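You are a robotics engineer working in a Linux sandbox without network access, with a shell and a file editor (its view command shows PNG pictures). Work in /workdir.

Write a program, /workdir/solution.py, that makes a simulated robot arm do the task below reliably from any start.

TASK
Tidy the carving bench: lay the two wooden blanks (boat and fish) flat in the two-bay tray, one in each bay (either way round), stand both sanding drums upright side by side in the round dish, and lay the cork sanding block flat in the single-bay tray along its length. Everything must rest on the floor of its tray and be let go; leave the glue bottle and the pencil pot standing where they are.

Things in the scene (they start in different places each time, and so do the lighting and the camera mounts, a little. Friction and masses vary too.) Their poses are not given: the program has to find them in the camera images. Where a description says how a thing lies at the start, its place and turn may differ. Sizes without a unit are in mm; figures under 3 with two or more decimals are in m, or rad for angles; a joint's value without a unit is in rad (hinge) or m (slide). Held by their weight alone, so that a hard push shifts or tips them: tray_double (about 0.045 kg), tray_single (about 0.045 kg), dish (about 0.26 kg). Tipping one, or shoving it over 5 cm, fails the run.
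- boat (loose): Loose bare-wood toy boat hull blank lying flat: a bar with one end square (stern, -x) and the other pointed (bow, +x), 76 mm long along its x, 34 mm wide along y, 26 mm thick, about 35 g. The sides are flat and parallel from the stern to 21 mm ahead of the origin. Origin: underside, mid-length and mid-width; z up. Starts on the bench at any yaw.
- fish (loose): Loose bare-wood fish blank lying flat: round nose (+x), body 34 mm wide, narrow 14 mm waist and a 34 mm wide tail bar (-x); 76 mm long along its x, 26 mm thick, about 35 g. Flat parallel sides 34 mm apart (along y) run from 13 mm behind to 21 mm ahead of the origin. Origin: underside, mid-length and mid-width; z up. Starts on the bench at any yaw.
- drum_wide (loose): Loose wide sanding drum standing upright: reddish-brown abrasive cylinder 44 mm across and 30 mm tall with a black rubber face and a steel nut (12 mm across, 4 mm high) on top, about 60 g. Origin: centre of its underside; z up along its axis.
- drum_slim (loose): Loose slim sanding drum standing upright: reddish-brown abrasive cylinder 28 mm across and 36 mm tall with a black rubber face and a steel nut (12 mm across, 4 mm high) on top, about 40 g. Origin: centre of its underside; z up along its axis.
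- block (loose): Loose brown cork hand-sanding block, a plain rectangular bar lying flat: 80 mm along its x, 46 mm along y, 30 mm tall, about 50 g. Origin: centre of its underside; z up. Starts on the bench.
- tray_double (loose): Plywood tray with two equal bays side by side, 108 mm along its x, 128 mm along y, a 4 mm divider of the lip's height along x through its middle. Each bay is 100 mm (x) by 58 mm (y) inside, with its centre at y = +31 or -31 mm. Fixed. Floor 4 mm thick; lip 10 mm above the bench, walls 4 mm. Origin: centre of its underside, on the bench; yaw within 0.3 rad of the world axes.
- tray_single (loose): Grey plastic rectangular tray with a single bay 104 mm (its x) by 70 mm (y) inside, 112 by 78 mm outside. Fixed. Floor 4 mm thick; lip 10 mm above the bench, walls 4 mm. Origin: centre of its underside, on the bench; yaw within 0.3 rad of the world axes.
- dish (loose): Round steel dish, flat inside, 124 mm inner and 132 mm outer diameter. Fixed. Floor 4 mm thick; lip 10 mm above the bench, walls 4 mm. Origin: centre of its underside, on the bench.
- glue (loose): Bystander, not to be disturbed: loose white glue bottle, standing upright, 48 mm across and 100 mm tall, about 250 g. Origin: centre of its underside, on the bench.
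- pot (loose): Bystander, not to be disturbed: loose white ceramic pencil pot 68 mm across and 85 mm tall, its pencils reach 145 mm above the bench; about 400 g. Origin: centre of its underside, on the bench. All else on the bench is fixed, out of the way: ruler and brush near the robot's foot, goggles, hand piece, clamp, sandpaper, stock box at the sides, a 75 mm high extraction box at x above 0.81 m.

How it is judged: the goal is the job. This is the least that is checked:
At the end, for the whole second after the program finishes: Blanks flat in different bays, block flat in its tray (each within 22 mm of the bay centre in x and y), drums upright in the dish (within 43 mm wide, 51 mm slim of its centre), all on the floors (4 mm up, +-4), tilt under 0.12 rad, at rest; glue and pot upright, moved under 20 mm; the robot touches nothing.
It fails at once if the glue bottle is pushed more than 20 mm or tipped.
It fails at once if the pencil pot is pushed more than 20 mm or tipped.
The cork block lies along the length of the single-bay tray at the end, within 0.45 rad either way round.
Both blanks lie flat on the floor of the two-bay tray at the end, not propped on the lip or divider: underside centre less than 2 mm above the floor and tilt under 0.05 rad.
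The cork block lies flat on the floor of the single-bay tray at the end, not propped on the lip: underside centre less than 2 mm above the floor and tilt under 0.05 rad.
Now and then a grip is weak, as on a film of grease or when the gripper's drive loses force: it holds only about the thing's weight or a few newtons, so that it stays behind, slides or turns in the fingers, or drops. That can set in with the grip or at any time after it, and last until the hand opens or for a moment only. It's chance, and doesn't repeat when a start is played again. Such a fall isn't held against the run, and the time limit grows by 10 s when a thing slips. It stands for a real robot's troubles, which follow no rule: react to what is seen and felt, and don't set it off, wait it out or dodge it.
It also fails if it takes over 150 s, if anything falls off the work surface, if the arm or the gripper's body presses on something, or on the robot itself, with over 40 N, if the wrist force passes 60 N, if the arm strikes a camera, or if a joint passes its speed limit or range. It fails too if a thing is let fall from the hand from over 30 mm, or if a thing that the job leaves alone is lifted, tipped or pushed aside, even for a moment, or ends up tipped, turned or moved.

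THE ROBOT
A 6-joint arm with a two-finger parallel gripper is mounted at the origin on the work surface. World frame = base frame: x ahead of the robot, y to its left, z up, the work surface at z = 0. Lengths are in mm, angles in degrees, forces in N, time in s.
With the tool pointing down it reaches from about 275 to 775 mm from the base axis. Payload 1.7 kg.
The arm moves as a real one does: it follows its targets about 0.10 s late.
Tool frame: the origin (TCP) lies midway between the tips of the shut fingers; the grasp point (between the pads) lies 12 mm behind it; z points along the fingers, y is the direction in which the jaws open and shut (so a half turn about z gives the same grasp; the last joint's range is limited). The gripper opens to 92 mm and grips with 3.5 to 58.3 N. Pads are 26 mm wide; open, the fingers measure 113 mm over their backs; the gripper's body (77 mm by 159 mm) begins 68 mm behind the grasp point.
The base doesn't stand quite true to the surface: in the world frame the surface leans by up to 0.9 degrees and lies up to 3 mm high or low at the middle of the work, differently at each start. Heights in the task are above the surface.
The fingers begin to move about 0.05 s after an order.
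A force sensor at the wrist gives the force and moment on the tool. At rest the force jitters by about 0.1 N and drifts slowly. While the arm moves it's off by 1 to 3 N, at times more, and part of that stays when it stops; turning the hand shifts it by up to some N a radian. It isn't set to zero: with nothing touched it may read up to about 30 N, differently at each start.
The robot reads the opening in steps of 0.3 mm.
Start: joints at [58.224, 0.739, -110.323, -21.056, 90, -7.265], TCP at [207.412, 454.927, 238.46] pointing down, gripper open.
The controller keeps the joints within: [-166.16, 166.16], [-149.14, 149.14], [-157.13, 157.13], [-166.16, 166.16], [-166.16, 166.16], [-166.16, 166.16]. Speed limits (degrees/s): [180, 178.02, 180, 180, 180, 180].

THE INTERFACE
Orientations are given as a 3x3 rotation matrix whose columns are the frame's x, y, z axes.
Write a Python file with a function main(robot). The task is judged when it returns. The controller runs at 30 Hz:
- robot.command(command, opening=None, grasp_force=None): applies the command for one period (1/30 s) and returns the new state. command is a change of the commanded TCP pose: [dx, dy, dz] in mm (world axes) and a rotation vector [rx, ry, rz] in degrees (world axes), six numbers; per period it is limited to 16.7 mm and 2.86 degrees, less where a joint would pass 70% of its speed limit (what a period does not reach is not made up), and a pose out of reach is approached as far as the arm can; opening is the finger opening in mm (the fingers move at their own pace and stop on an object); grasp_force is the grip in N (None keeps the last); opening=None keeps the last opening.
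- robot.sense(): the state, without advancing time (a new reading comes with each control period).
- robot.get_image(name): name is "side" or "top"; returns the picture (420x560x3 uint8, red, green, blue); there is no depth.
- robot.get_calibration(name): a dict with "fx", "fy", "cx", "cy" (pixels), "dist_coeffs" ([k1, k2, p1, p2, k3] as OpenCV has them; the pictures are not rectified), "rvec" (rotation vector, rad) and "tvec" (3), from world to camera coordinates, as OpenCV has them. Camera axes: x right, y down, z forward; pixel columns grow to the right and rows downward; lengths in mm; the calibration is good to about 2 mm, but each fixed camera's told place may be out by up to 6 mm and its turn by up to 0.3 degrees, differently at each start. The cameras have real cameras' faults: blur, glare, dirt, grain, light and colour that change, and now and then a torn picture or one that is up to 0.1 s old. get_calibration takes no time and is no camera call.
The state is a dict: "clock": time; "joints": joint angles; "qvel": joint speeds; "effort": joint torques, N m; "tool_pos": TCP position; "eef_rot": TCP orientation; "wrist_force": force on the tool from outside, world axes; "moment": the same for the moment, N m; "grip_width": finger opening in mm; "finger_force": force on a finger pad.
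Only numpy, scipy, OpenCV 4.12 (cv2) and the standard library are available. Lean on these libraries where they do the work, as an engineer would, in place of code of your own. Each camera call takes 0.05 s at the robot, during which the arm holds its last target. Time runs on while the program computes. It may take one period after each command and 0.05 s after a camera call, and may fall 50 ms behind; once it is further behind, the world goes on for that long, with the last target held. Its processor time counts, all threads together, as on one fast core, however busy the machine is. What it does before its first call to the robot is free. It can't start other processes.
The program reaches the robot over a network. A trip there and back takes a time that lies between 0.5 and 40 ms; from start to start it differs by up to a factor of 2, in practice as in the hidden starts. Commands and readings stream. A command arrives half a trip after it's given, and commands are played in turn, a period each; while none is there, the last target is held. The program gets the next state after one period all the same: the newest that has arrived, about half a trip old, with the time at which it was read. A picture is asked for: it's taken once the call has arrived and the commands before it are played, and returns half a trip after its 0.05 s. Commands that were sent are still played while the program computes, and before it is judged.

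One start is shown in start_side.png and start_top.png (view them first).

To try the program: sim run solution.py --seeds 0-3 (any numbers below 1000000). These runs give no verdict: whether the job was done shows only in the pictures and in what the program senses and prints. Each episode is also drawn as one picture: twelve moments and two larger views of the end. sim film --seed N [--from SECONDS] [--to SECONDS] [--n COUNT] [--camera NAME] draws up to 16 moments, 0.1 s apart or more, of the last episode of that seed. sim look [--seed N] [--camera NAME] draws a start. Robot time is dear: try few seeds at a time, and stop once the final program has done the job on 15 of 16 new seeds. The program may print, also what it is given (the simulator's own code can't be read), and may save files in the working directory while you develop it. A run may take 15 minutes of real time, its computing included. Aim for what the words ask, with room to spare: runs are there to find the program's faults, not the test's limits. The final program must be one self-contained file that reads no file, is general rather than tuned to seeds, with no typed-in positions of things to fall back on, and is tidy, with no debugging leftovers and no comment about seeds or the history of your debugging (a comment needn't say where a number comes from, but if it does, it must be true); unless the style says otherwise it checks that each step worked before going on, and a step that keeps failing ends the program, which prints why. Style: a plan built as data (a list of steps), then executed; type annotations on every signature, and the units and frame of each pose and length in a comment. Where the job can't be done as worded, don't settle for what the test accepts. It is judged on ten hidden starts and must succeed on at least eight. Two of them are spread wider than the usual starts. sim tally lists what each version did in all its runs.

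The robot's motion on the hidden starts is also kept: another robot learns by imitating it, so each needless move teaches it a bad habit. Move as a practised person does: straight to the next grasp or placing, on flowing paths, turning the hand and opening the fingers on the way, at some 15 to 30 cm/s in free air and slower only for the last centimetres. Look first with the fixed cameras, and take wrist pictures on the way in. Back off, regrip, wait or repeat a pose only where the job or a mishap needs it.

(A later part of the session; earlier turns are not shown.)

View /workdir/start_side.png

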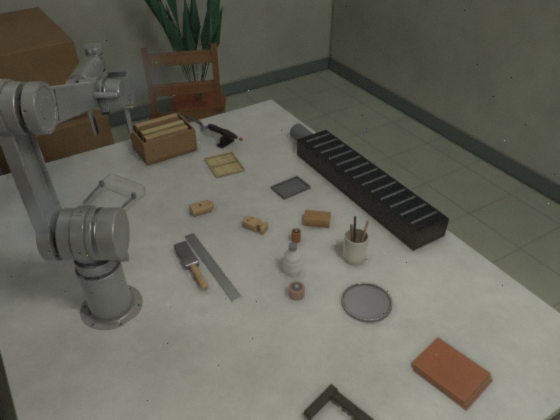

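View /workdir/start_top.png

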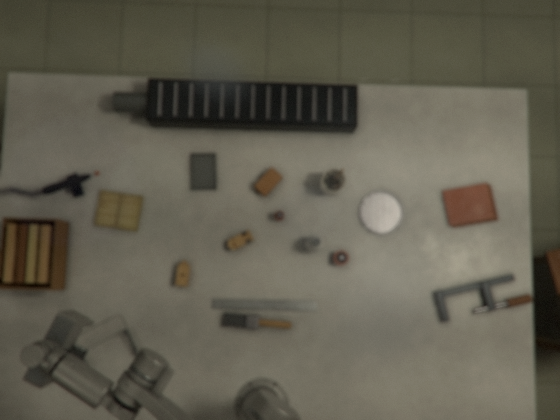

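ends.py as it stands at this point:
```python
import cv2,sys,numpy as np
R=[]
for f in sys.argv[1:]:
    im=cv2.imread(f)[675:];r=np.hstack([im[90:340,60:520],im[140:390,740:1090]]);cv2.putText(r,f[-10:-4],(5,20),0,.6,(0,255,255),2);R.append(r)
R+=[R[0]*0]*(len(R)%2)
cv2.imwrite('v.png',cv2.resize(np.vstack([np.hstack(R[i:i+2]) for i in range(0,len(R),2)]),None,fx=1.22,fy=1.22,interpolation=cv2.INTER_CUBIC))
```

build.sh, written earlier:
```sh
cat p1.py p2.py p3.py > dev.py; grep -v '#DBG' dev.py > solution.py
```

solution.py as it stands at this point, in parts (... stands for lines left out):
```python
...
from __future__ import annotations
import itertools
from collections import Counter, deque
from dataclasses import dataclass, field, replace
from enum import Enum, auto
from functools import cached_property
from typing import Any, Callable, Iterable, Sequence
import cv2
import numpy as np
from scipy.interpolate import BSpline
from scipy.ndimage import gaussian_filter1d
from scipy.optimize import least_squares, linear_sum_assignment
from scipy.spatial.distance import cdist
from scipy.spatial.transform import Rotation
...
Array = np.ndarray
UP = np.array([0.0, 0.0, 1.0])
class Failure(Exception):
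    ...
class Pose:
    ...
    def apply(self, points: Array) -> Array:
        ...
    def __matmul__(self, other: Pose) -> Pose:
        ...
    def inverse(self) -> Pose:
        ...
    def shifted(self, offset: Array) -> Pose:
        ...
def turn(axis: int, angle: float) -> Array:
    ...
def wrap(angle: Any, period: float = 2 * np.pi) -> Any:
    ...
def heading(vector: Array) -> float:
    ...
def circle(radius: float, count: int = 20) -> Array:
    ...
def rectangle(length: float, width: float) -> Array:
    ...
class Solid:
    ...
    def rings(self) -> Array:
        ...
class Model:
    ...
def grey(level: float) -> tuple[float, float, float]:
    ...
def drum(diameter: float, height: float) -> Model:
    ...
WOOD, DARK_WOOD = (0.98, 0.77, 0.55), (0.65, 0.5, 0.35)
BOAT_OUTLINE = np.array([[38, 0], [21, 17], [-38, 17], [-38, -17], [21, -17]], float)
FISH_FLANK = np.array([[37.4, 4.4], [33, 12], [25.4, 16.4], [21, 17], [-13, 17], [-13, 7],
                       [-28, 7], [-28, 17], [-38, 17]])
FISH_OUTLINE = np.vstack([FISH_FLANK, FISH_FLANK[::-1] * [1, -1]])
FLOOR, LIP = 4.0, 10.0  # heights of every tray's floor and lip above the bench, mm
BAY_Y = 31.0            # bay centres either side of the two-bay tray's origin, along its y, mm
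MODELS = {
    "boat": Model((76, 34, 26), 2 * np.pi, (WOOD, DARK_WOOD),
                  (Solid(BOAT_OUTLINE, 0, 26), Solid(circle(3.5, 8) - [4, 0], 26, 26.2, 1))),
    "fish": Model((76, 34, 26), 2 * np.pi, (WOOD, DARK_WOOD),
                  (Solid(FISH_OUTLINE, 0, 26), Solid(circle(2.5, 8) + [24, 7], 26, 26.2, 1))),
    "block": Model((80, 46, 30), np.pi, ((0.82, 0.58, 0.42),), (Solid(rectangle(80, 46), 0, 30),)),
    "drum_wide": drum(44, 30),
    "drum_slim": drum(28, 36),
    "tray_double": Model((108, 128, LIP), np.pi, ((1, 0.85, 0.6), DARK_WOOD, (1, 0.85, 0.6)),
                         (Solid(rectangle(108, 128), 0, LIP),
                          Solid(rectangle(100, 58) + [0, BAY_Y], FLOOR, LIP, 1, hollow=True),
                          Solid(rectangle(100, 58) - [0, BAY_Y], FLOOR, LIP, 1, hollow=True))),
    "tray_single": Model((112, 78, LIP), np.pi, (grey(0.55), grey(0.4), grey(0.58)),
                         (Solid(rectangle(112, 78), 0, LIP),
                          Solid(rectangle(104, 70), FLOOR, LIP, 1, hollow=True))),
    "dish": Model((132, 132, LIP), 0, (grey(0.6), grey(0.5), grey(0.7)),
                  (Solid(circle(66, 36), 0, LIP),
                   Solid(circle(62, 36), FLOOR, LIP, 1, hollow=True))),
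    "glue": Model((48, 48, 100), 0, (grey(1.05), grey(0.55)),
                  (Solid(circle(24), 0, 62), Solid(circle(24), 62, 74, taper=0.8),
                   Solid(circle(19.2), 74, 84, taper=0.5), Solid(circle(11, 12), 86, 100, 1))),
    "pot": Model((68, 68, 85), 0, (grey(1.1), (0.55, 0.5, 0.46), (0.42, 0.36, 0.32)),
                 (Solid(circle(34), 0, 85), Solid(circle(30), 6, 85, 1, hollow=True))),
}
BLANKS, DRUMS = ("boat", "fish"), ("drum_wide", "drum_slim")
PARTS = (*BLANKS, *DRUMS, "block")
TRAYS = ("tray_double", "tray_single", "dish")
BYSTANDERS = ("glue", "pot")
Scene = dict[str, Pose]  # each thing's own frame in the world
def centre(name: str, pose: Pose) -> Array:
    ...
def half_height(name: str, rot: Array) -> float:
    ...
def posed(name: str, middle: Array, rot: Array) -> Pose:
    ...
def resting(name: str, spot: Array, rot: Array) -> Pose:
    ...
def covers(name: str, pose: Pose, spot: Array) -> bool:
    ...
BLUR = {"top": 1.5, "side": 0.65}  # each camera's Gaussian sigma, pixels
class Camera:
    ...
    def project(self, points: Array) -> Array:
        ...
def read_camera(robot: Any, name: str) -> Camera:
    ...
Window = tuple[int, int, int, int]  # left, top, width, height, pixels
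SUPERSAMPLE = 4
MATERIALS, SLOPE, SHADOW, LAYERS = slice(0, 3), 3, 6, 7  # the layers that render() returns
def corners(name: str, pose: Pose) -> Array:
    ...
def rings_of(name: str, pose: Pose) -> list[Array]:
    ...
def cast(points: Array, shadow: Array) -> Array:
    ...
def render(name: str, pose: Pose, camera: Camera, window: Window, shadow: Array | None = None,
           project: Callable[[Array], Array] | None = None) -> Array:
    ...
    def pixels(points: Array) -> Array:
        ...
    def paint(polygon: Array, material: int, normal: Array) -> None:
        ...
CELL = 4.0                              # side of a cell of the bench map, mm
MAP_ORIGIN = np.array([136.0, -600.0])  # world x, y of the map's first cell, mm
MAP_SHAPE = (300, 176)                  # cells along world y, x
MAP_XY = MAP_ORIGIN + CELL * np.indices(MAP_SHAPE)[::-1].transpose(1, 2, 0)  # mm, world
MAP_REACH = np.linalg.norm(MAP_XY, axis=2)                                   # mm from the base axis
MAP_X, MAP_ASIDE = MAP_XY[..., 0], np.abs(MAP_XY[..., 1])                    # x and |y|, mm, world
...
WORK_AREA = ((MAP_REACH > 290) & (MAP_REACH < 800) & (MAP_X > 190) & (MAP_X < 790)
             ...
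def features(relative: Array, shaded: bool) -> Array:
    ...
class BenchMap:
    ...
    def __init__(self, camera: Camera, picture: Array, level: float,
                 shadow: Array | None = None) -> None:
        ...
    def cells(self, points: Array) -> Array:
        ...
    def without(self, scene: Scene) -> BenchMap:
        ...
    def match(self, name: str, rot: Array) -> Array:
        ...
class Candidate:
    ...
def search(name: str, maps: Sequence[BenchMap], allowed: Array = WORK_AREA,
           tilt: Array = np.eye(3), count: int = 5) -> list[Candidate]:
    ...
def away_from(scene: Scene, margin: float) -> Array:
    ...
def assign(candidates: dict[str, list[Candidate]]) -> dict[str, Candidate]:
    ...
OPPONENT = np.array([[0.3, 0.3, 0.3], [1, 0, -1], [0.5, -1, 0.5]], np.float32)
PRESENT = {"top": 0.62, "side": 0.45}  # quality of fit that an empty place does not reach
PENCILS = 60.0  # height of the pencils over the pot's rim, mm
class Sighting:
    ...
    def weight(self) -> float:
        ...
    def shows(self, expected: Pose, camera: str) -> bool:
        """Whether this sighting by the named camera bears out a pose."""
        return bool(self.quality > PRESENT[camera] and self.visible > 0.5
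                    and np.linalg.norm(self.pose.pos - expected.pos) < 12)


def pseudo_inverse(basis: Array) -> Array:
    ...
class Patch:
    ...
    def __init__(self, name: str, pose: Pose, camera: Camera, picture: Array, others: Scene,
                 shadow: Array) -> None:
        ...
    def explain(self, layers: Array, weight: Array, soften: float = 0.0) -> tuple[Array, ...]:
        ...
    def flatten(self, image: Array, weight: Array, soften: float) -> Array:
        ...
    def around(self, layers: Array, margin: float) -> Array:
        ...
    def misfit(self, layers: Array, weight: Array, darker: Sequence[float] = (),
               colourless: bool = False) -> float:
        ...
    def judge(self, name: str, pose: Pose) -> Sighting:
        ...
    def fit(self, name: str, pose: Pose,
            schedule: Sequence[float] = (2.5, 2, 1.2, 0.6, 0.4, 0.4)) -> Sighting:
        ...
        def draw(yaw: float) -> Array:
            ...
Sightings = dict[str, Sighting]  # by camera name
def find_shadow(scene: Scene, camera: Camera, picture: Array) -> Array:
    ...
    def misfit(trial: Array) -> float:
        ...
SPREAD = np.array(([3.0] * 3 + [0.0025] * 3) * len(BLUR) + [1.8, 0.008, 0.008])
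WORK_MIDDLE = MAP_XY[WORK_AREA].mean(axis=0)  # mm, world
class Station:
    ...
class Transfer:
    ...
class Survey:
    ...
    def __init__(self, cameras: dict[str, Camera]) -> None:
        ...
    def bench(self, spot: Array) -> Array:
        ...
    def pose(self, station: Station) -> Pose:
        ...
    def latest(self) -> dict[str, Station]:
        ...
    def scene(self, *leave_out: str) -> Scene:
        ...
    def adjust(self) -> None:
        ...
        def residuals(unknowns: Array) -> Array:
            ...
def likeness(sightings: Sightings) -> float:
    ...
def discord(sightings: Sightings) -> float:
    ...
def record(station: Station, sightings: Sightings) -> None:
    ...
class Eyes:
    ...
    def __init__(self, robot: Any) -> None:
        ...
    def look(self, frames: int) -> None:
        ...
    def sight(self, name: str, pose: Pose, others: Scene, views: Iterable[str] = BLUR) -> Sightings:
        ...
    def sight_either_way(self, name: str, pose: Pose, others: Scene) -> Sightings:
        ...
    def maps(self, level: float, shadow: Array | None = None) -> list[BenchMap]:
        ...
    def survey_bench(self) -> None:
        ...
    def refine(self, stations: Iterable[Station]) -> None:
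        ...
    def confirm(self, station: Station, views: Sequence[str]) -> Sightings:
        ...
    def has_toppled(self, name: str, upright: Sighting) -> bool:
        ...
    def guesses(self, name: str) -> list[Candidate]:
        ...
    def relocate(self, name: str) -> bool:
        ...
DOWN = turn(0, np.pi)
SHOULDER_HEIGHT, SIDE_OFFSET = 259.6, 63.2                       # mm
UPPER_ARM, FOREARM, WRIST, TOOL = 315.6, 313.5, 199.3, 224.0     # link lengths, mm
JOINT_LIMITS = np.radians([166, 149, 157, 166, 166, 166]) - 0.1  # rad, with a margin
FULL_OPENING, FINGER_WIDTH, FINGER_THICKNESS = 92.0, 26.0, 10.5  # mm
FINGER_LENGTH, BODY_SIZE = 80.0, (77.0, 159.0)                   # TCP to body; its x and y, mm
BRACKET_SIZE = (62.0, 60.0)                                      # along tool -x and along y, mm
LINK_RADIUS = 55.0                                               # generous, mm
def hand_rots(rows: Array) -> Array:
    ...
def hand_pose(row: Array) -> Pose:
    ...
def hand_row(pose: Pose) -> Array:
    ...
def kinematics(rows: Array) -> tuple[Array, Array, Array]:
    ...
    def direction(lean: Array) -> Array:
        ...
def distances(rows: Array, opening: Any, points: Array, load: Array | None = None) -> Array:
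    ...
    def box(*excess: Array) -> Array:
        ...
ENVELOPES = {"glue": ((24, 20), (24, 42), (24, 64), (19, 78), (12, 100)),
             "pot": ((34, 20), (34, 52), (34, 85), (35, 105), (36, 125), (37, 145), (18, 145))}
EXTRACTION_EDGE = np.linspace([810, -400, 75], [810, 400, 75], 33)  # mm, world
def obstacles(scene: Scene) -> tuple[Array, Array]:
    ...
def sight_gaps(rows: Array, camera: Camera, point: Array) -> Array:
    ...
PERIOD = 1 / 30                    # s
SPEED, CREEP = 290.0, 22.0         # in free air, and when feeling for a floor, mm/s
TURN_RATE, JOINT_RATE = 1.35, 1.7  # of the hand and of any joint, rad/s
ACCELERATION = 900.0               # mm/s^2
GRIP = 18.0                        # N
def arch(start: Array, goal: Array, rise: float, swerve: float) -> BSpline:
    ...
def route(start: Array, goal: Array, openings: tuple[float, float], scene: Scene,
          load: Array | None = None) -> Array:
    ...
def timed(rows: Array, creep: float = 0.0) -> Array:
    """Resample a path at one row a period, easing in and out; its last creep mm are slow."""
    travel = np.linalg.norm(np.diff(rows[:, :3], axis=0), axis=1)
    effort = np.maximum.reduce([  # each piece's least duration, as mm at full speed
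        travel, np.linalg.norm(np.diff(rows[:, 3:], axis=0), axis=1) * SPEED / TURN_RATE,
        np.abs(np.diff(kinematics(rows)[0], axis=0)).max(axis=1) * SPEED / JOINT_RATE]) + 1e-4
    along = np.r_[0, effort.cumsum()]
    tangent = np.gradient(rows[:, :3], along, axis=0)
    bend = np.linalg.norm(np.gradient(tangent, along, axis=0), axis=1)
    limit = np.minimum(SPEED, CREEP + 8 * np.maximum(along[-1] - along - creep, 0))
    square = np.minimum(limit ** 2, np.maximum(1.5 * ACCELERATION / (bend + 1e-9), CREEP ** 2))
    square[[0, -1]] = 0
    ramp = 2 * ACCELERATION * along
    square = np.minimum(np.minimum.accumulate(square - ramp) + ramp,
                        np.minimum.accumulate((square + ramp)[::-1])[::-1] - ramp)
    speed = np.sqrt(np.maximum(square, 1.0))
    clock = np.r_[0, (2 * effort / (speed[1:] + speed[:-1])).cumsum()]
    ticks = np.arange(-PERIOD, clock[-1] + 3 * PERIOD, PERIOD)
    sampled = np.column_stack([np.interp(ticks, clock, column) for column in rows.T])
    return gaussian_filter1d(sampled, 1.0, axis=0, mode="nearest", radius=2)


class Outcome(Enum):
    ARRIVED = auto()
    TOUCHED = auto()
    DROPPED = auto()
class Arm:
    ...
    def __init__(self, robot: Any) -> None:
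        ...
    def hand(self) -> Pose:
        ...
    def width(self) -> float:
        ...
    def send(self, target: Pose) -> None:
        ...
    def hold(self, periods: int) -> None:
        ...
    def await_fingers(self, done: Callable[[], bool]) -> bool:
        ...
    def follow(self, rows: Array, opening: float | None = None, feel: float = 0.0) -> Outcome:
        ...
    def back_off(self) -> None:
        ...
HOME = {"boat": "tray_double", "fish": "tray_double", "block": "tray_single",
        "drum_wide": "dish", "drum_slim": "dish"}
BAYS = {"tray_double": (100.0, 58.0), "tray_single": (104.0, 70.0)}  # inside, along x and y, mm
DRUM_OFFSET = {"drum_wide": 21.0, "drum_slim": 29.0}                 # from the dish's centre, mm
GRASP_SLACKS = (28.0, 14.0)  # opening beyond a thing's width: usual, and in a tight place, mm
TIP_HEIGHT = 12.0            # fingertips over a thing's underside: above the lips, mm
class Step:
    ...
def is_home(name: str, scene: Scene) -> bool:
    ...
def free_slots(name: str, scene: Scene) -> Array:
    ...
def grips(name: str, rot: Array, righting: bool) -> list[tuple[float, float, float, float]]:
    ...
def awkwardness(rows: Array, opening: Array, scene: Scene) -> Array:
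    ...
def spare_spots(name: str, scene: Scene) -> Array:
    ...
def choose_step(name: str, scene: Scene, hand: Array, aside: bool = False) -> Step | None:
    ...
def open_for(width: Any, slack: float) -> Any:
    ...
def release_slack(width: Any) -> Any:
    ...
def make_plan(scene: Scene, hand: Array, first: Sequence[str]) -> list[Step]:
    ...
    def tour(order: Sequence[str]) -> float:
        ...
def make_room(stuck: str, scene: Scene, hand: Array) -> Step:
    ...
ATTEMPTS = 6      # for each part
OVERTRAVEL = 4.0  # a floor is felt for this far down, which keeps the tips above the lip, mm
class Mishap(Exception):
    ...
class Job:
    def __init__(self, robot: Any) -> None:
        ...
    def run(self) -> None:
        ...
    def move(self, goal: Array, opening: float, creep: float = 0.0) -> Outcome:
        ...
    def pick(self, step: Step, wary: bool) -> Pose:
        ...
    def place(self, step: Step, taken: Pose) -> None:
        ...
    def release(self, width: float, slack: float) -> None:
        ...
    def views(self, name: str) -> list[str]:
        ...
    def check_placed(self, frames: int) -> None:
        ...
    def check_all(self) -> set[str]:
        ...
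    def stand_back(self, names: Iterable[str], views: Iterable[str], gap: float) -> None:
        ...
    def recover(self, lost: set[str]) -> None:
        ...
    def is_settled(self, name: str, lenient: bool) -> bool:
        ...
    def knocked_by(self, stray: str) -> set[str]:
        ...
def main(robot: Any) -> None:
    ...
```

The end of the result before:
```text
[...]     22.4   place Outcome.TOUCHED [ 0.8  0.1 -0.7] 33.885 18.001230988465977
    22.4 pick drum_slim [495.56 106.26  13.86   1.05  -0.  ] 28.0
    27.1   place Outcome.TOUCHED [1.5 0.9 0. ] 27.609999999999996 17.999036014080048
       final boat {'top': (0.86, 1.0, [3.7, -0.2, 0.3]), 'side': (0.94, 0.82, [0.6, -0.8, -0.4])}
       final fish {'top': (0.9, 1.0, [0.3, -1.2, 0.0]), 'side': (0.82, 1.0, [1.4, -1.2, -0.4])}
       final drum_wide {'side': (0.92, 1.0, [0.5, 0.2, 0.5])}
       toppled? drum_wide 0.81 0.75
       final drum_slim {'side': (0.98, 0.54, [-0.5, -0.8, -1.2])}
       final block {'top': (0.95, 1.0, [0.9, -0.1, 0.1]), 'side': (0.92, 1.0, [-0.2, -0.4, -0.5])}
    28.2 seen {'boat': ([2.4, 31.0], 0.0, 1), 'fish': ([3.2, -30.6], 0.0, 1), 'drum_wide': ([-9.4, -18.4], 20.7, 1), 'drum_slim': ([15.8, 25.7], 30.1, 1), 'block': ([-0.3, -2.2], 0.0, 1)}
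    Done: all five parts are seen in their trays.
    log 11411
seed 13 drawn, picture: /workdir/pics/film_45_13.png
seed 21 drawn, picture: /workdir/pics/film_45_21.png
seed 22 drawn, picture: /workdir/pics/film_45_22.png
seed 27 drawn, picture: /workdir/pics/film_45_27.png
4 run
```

```bash
cd /workdir; sed -i 's/self.visible > 0.5$/self.visible > 0.33/' p2.py; sh build.sh; python3 ends.py pics/film_45_*.png; grep -n "DBG\|LOG\|SHOTS\|COST\|\.gl\b\|pickle\|seed" solution.py; python3 - <<'E'
import ast,pickle,numpy as np,cv2
t=ast.parse(open('solution.py').read())
print([n.name for n in ast.walk(t) if isinstance(n,ast.FunctionDef) and (n.returns is None or any(a.annotation is None and a.arg!='self' for a in n.args.args))])
import re;s=open('solution.py').read()
print([w for w in set(re.findall(r'^(?:def |class |    def )?([A-Za-z_]\w+)(?: =|\()',s,re.M)) if len(re.findall(r'\b'+w+r'\b',s))<2])
L=pickle.load(open('data/log11411.pkl','rb'))[0];T=np.array([a['clock'] for a,_,_ in L]);P=np.array([a['tool_pos'] for a,_,_ in L]);v=np.linalg.norm(np.diff(P,axis=0),axis=1)/np.maximum(np.diff(T),.01)
im=np.full((500,1976,3),255,'u1');cv2.polylines(im,[np.c_[T[1:]*40,480-v].astype('i4')],False,(255,0,0));cv2.polylines(im,[np.c_[T*40,140-P[:,2]/2].astype('i4')],False,(0,0,255));cv2.polylines(im,[np.c_[1600-P[:,1]*.9,700-P[:,0]*.9].astype('i4')],False,(0,0,0))
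a=cv2.imread('v.png');cv2.imwrite('v.png',np.vstack([a,cv2.resize(im,(a.shape[1],500))]))
E
```

View /workdir/v.png

```text
[]
['main', '__matmul__']
```

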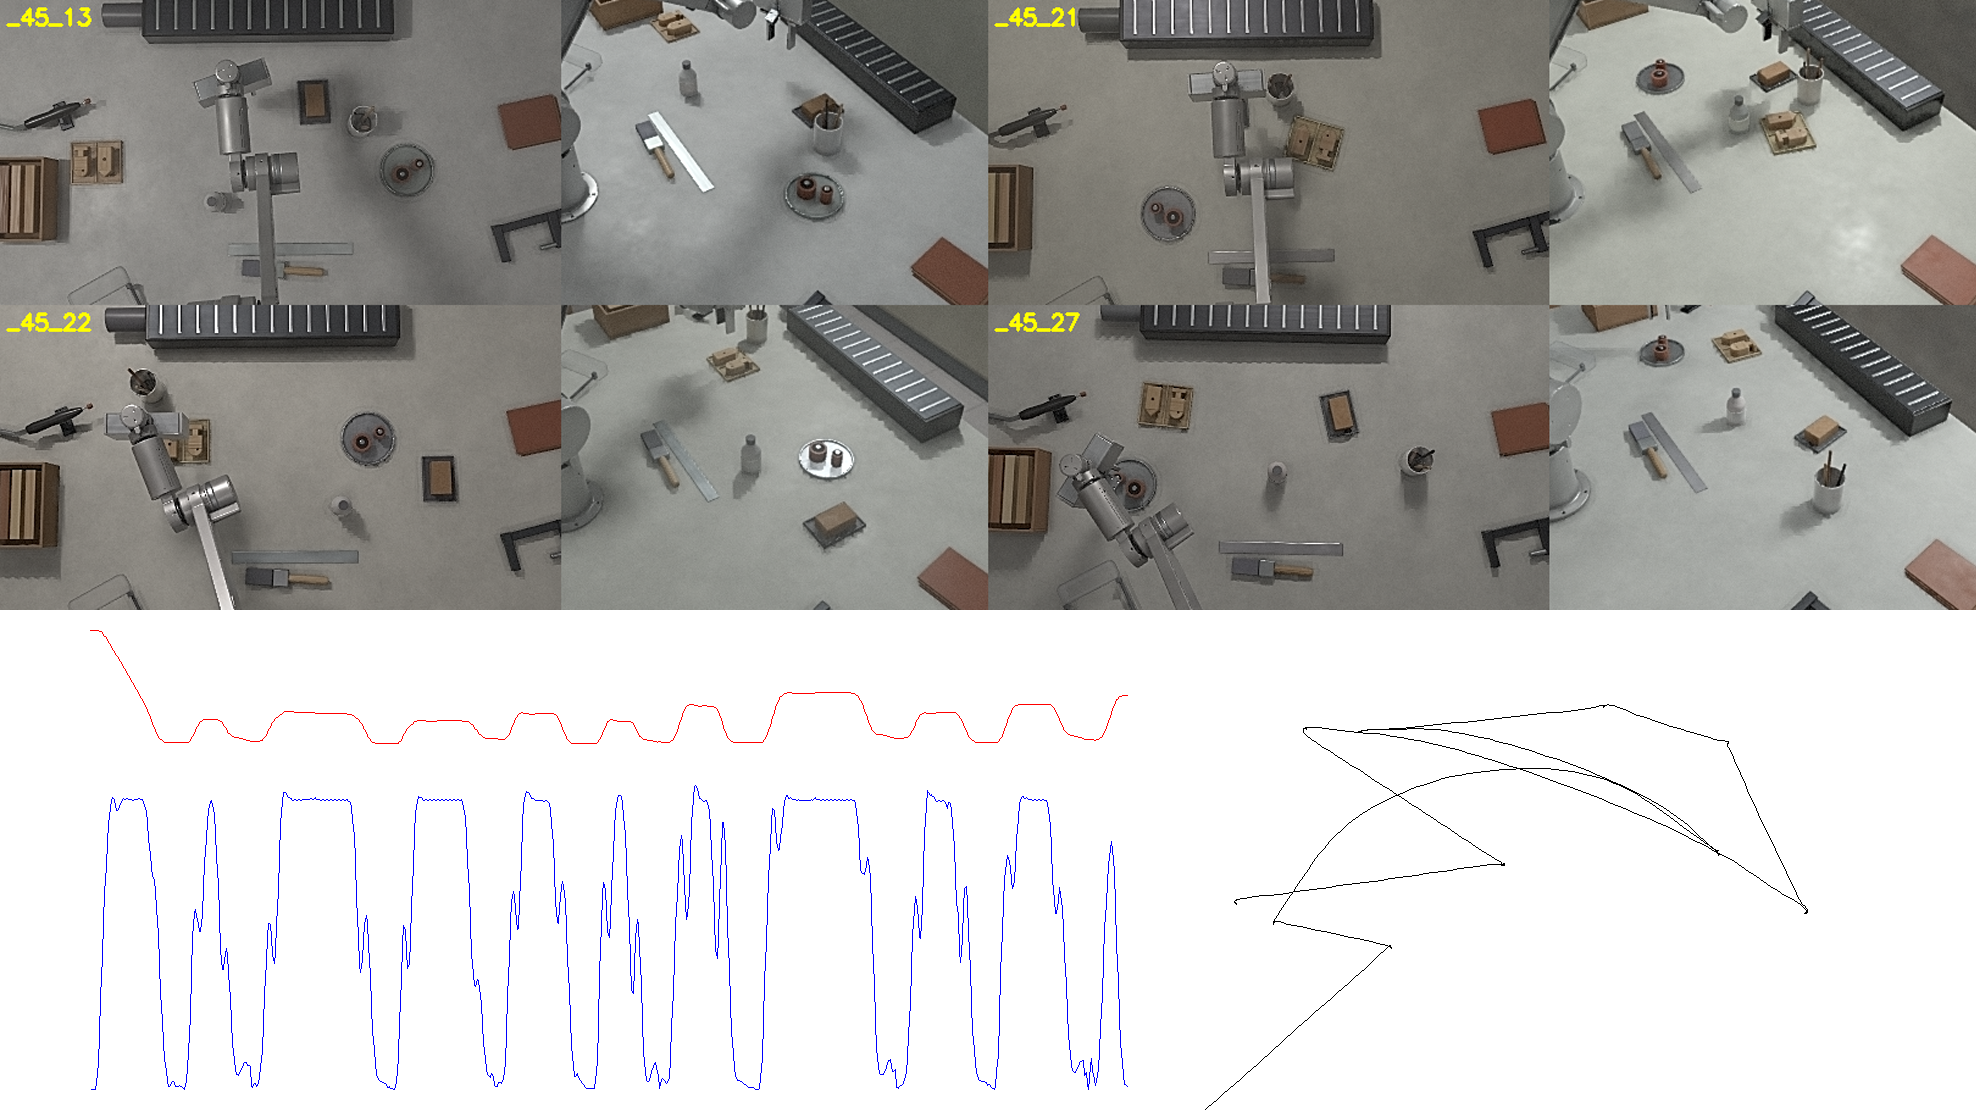

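```bash
cd /workdir; sed -i 's/1.5 \* ACCELERATION/2.2 * ACCELERATION/' p3.py; sh build.sh; sim run solution.py --seeds 100-107 | tee r1.txt | grep -v drawn; python3 ends.py $(grep -o '/workdir/pics/film.*png' r1.txt)
```

View /workdir/v.png

```text
seed 100: ran (30.43 s, 2.09 s of it while the program computed)
  peaks (forces smoothed over 0.04 s; joint_speed as a share of its limit): {'wrist_N': 14.89, 'joint_speed': 0.53}
  printed:
    Done: all five parts are seen in their trays.
seed 101: ran (30.65 s, 2.48 s of it while the program computed)
  peaks (forces smoothed over 0.04 s; joint_speed as a share of its limit): {'wrist_N': 16.72, 'joint_speed': 0.5}
  printed:
    Done: all five parts are seen in their trays.
seed 102: ran (30.45 s, 2.36 s of it while the program computed)
  peaks (forces smoothed over 0.04 s; joint_speed as a share of its limit): {'wrist_N': 12.97, 'joint_speed': 0.54}
  printed:
    Done: all five parts are seen in their trays.
seed 103: ran (36.73 s, 3.4 s of it while the program computed)
  peaks (forces smoothed over 0.04 s; joint_speed as a share of its limit): {'wrist_N': 14.49, 'joint_speed': 0.53}
  printed:
    drum_wide: it touched down early; looking again
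    fish: it slipped out of the fingers; looking again
    Done: all five parts are seen in their trays.
seed 104: ran (29.52 s, 1.95 s of it while the program computed)
  peaks (forces smoothed over 0.04 s; joint_speed as a share of its limit): {'wrist_N': 13.87, 'joint_speed': 0.42}
  printed:
    Done: all five parts are seen in their trays.
seed 105: ran (28.79 s, 1.93 s of it while the program computed)
  peaks (forces smoothed over 0.04 s; joint_speed as a share of its limit): {'wrist_N': 19.54, 'joint_speed': 0.47}
  printed:
    Done: all five parts are seen in their trays.
seed 106: ran (29.02 s, 2.19 s of it while the program computed)
  peaks (forces smoothed over 0.04 s; joint_speed as a share of its limit): {'wrist_N': 15.28, 'joint_speed': 0.5}
  printed:
    Done: all five parts are seen in their trays.
seed 107: ran (31.32 s, 2.34 s of it while the program computed)
  peaks (forces smoothed over 0.04 s; joint_speed as a share of its limit): {'wrist_N': 14.13, 'joint_speed': 0.53}
  printed:
    Done: all five parts are seen in their trays.
8 run
```

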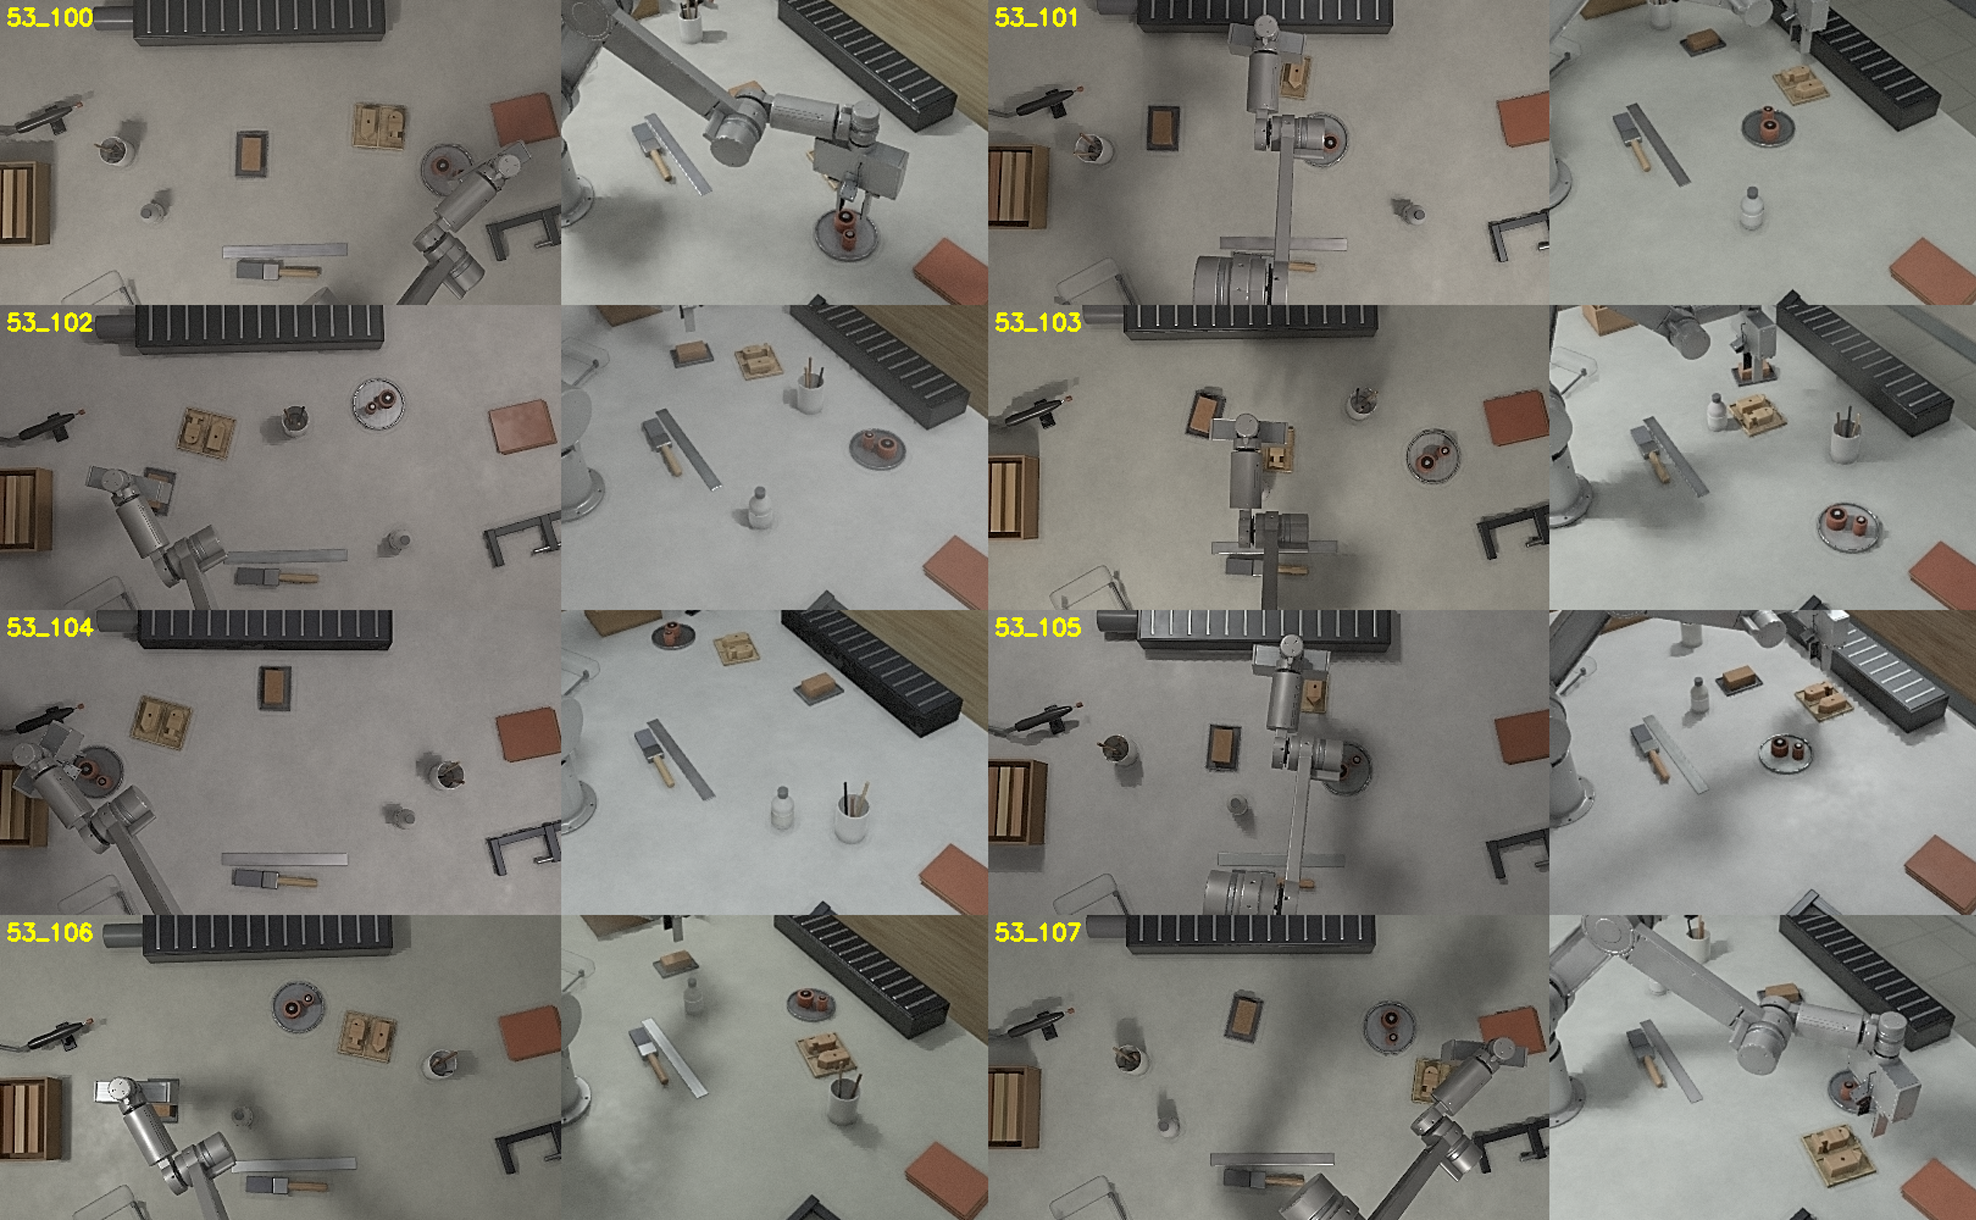

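```bash
cd /workdir; sim run solution.py --seeds 108-115 | tee r2.txt | grep -v drawn; python3 ends.py $(grep -o '/workdir/pics/film.*png' r2.txt); sim tally
```

View /workdir/v.png

```text
seed 108: ran (30.43 s, 2.09 s of it while the program computed)
  peaks (forces smoothed over 0.04 s; joint_speed as a share of its limit): {'wrist_N': 13.46, 'joint_speed': 0.49}
  printed:
    Done: all five parts are seen in their trays.
seed 109: ran (32.7 s, 2.25 s of it while the program computed)
  peaks (forces smoothed over 0.04 s; joint_speed as a share of its limit): {'wrist_N': 14.34, 'joint_speed': 0.46}
  printed:
    Done: all five parts are seen in their trays.
seed 110: ran (34.01 s, 3.72 s of it while the program computed)
  peaks (forces smoothed over 0.04 s; joint_speed as a share of its limit): {'wrist_N': 13.62, 'joint_speed': 0.4}
  printed:
    Done: all five parts are seen in their trays.
seed 111: ran (35.62 s, 2.32 s of it while the program computed)
  peaks (forces smoothed over 0.04 s; joint_speed as a share of its limit): {'wrist_N': 13.85, 'joint_speed': 0.42}
  printed:
    drum_wide: it slipped out of the fingers; looking again
    Done: all five parts are seen in their trays.
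seed 112: ran (29.76 s, 2.23 s of it while the program computed)
  peaks (forces smoothed over 0.04 s; joint_speed as a share of its limit): {'wrist_N': 14.29, 'joint_speed': 0.52}
  printed:
    Done: all five parts are seen in their trays.
seed 113: ran (32.81 s, 2.94 s of it while the program computed)
  peaks (forces smoothed over 0.04 s; joint_speed as a share of its limit): {'wrist_N': 13.74, 'joint_speed': 0.44}
  printed:
    Done: all five parts are seen in their trays.
seed 114: ran (32.67 s, 2.76 s of it while the program computed)
  peaks (forces smoothed over 0.04 s; joint_speed as a share of its limit): {'wrist_N': 14.22, 'joint_speed': 0.54}
  printed:
    Done: all five parts are seen in their trays.
seed 115: ran (29.37 s, 2.02 s of it while the program computed)
  peaks (forces smoothed over 0.04 s; joint_speed as a share of its limit): {'wrist_N': 13.55, 'joint_speed': 0.51}
  printed:
    Done: all five parts are seen in their trays.
8 run
version 1, grab.py: 4 runs, on seeds 0-3; peak wrist force 0 N, highest fall 0 mm, largest shift of a thing to be left alone 0 mm
version 2, grab.py: 24 runs, on seeds 4-27; peak wrist force 0 N, highest fall 0 mm, largest shift of a thing to be left alone 0 mm
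version 3, probe.py: 1 runs, on seeds 0; peak wrist force 0 N, highest fall 0 mm, largest shift of a thing to be left alone 0 mm
version 4, dev.py: 2 runs, on seeds 0-1; peak wrist force 16 N, highest fall 0 mm, largest shift of a thing to be left alone 0 mm
version 5, dev.py: 4 runs, on seeds 0,4,7,11; peak wrist force 16 N, highest fall 0 mm, largest shift of a thing to be left alone 0 mm
version 6, droptest.py: 2 runs, on seeds 3,16; peak wrist force 29 N, highest fall 60 mm, largest shift of a thing to be left alone 0 mm
version 7, droptest.py: 2 runs, on seeds 3,12; peak wrist force 72 N, highest fall 32 mm, largest shift of a thing to be left alone 0 mm
version 8, droptest.py: 2 runs, on seeds 3,12; peak wrist force 20 N, highest fall 32 mm, largest shift of a thing to be left alone 0 mm
version 9, dev.py: 4 runs, on seeds 13,21-22,27; peak wrist force 15 N, highest fall 0 mm, largest shift of a thing to be left alone 0 mm
version 10, solution.py as it stands: 16 runs, on seeds 100-115; peak wrist force 20 N, highest fall 0 mm, largest shift of a thing to be left alone 0 mm
```

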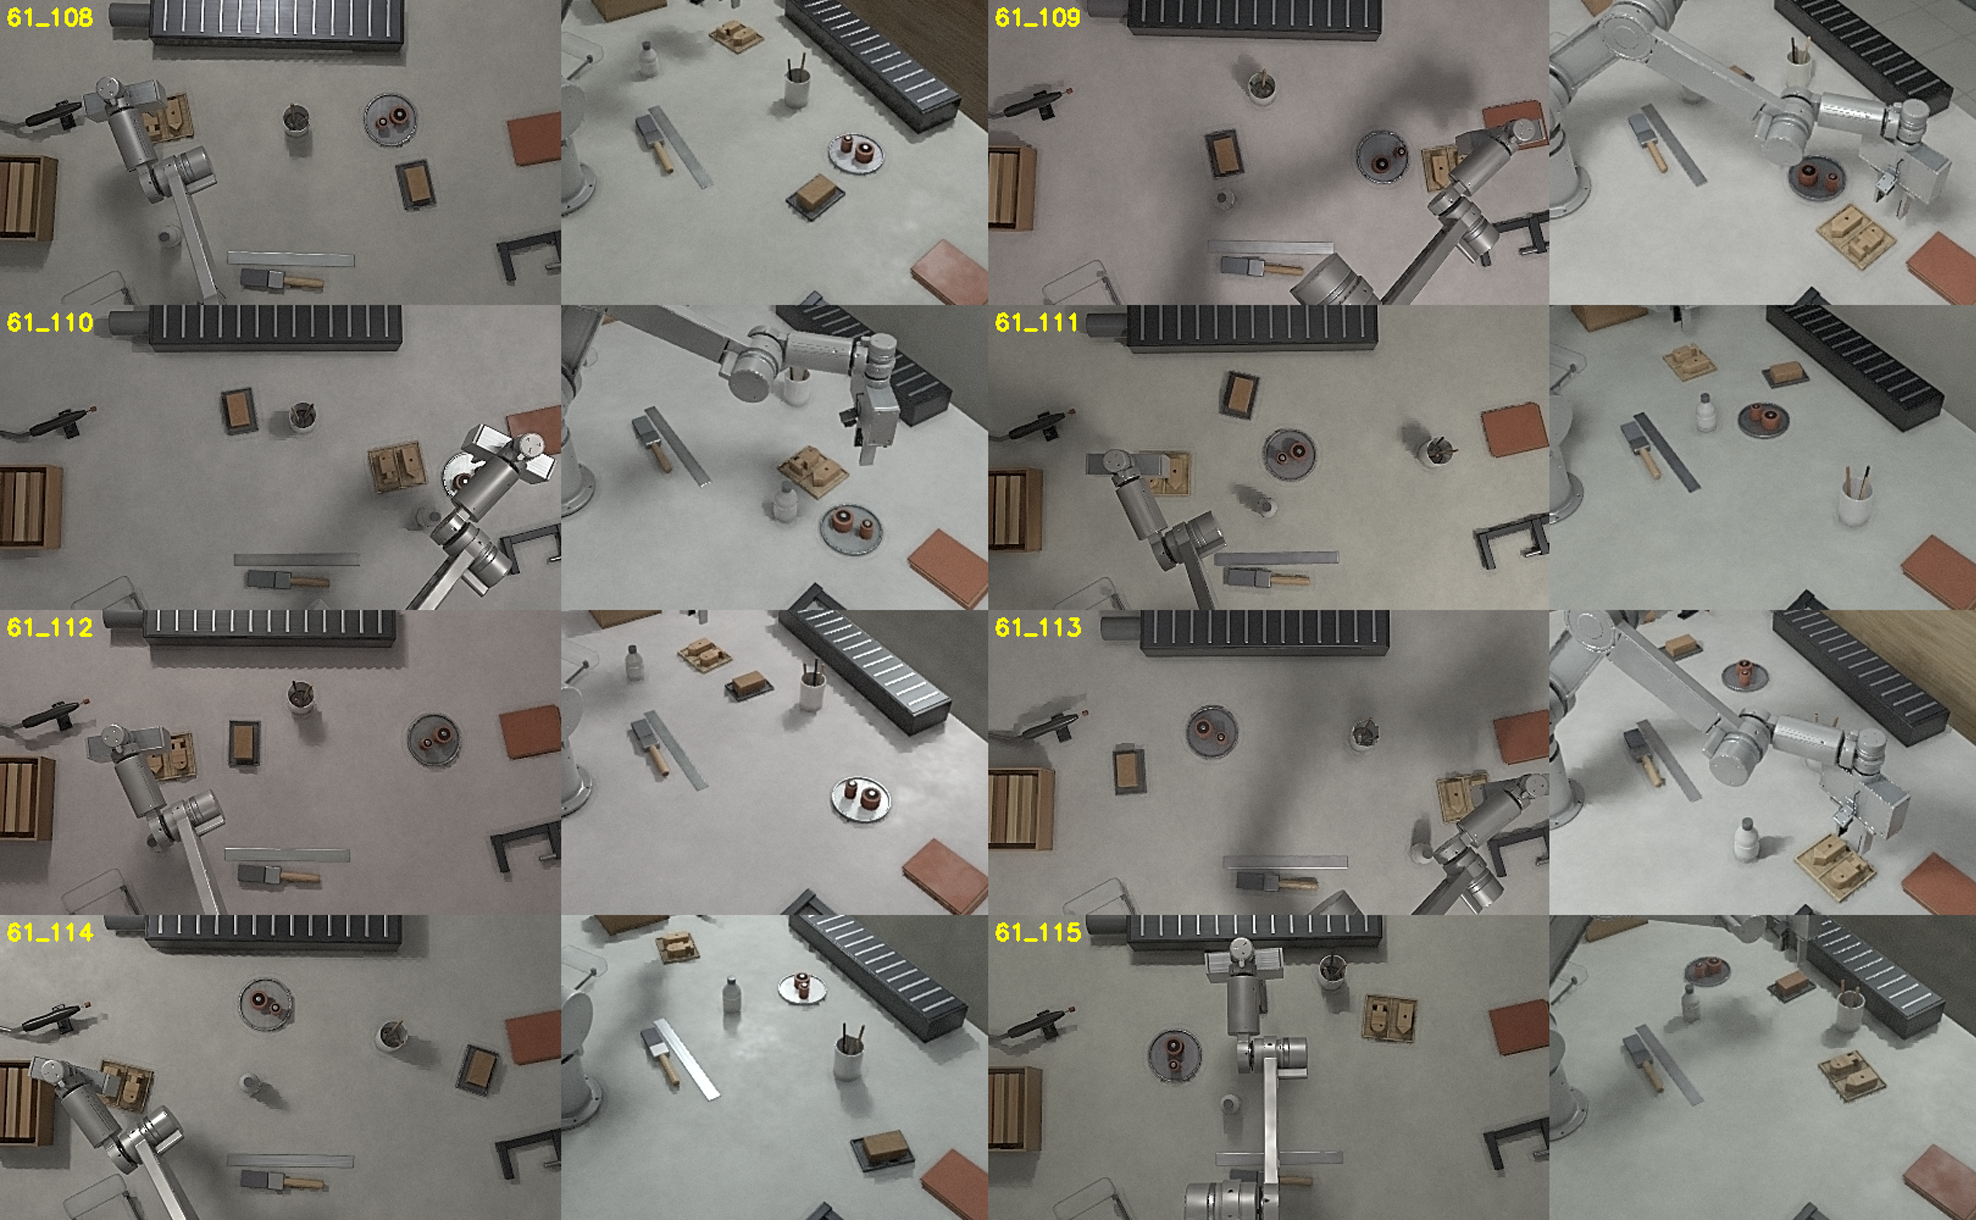

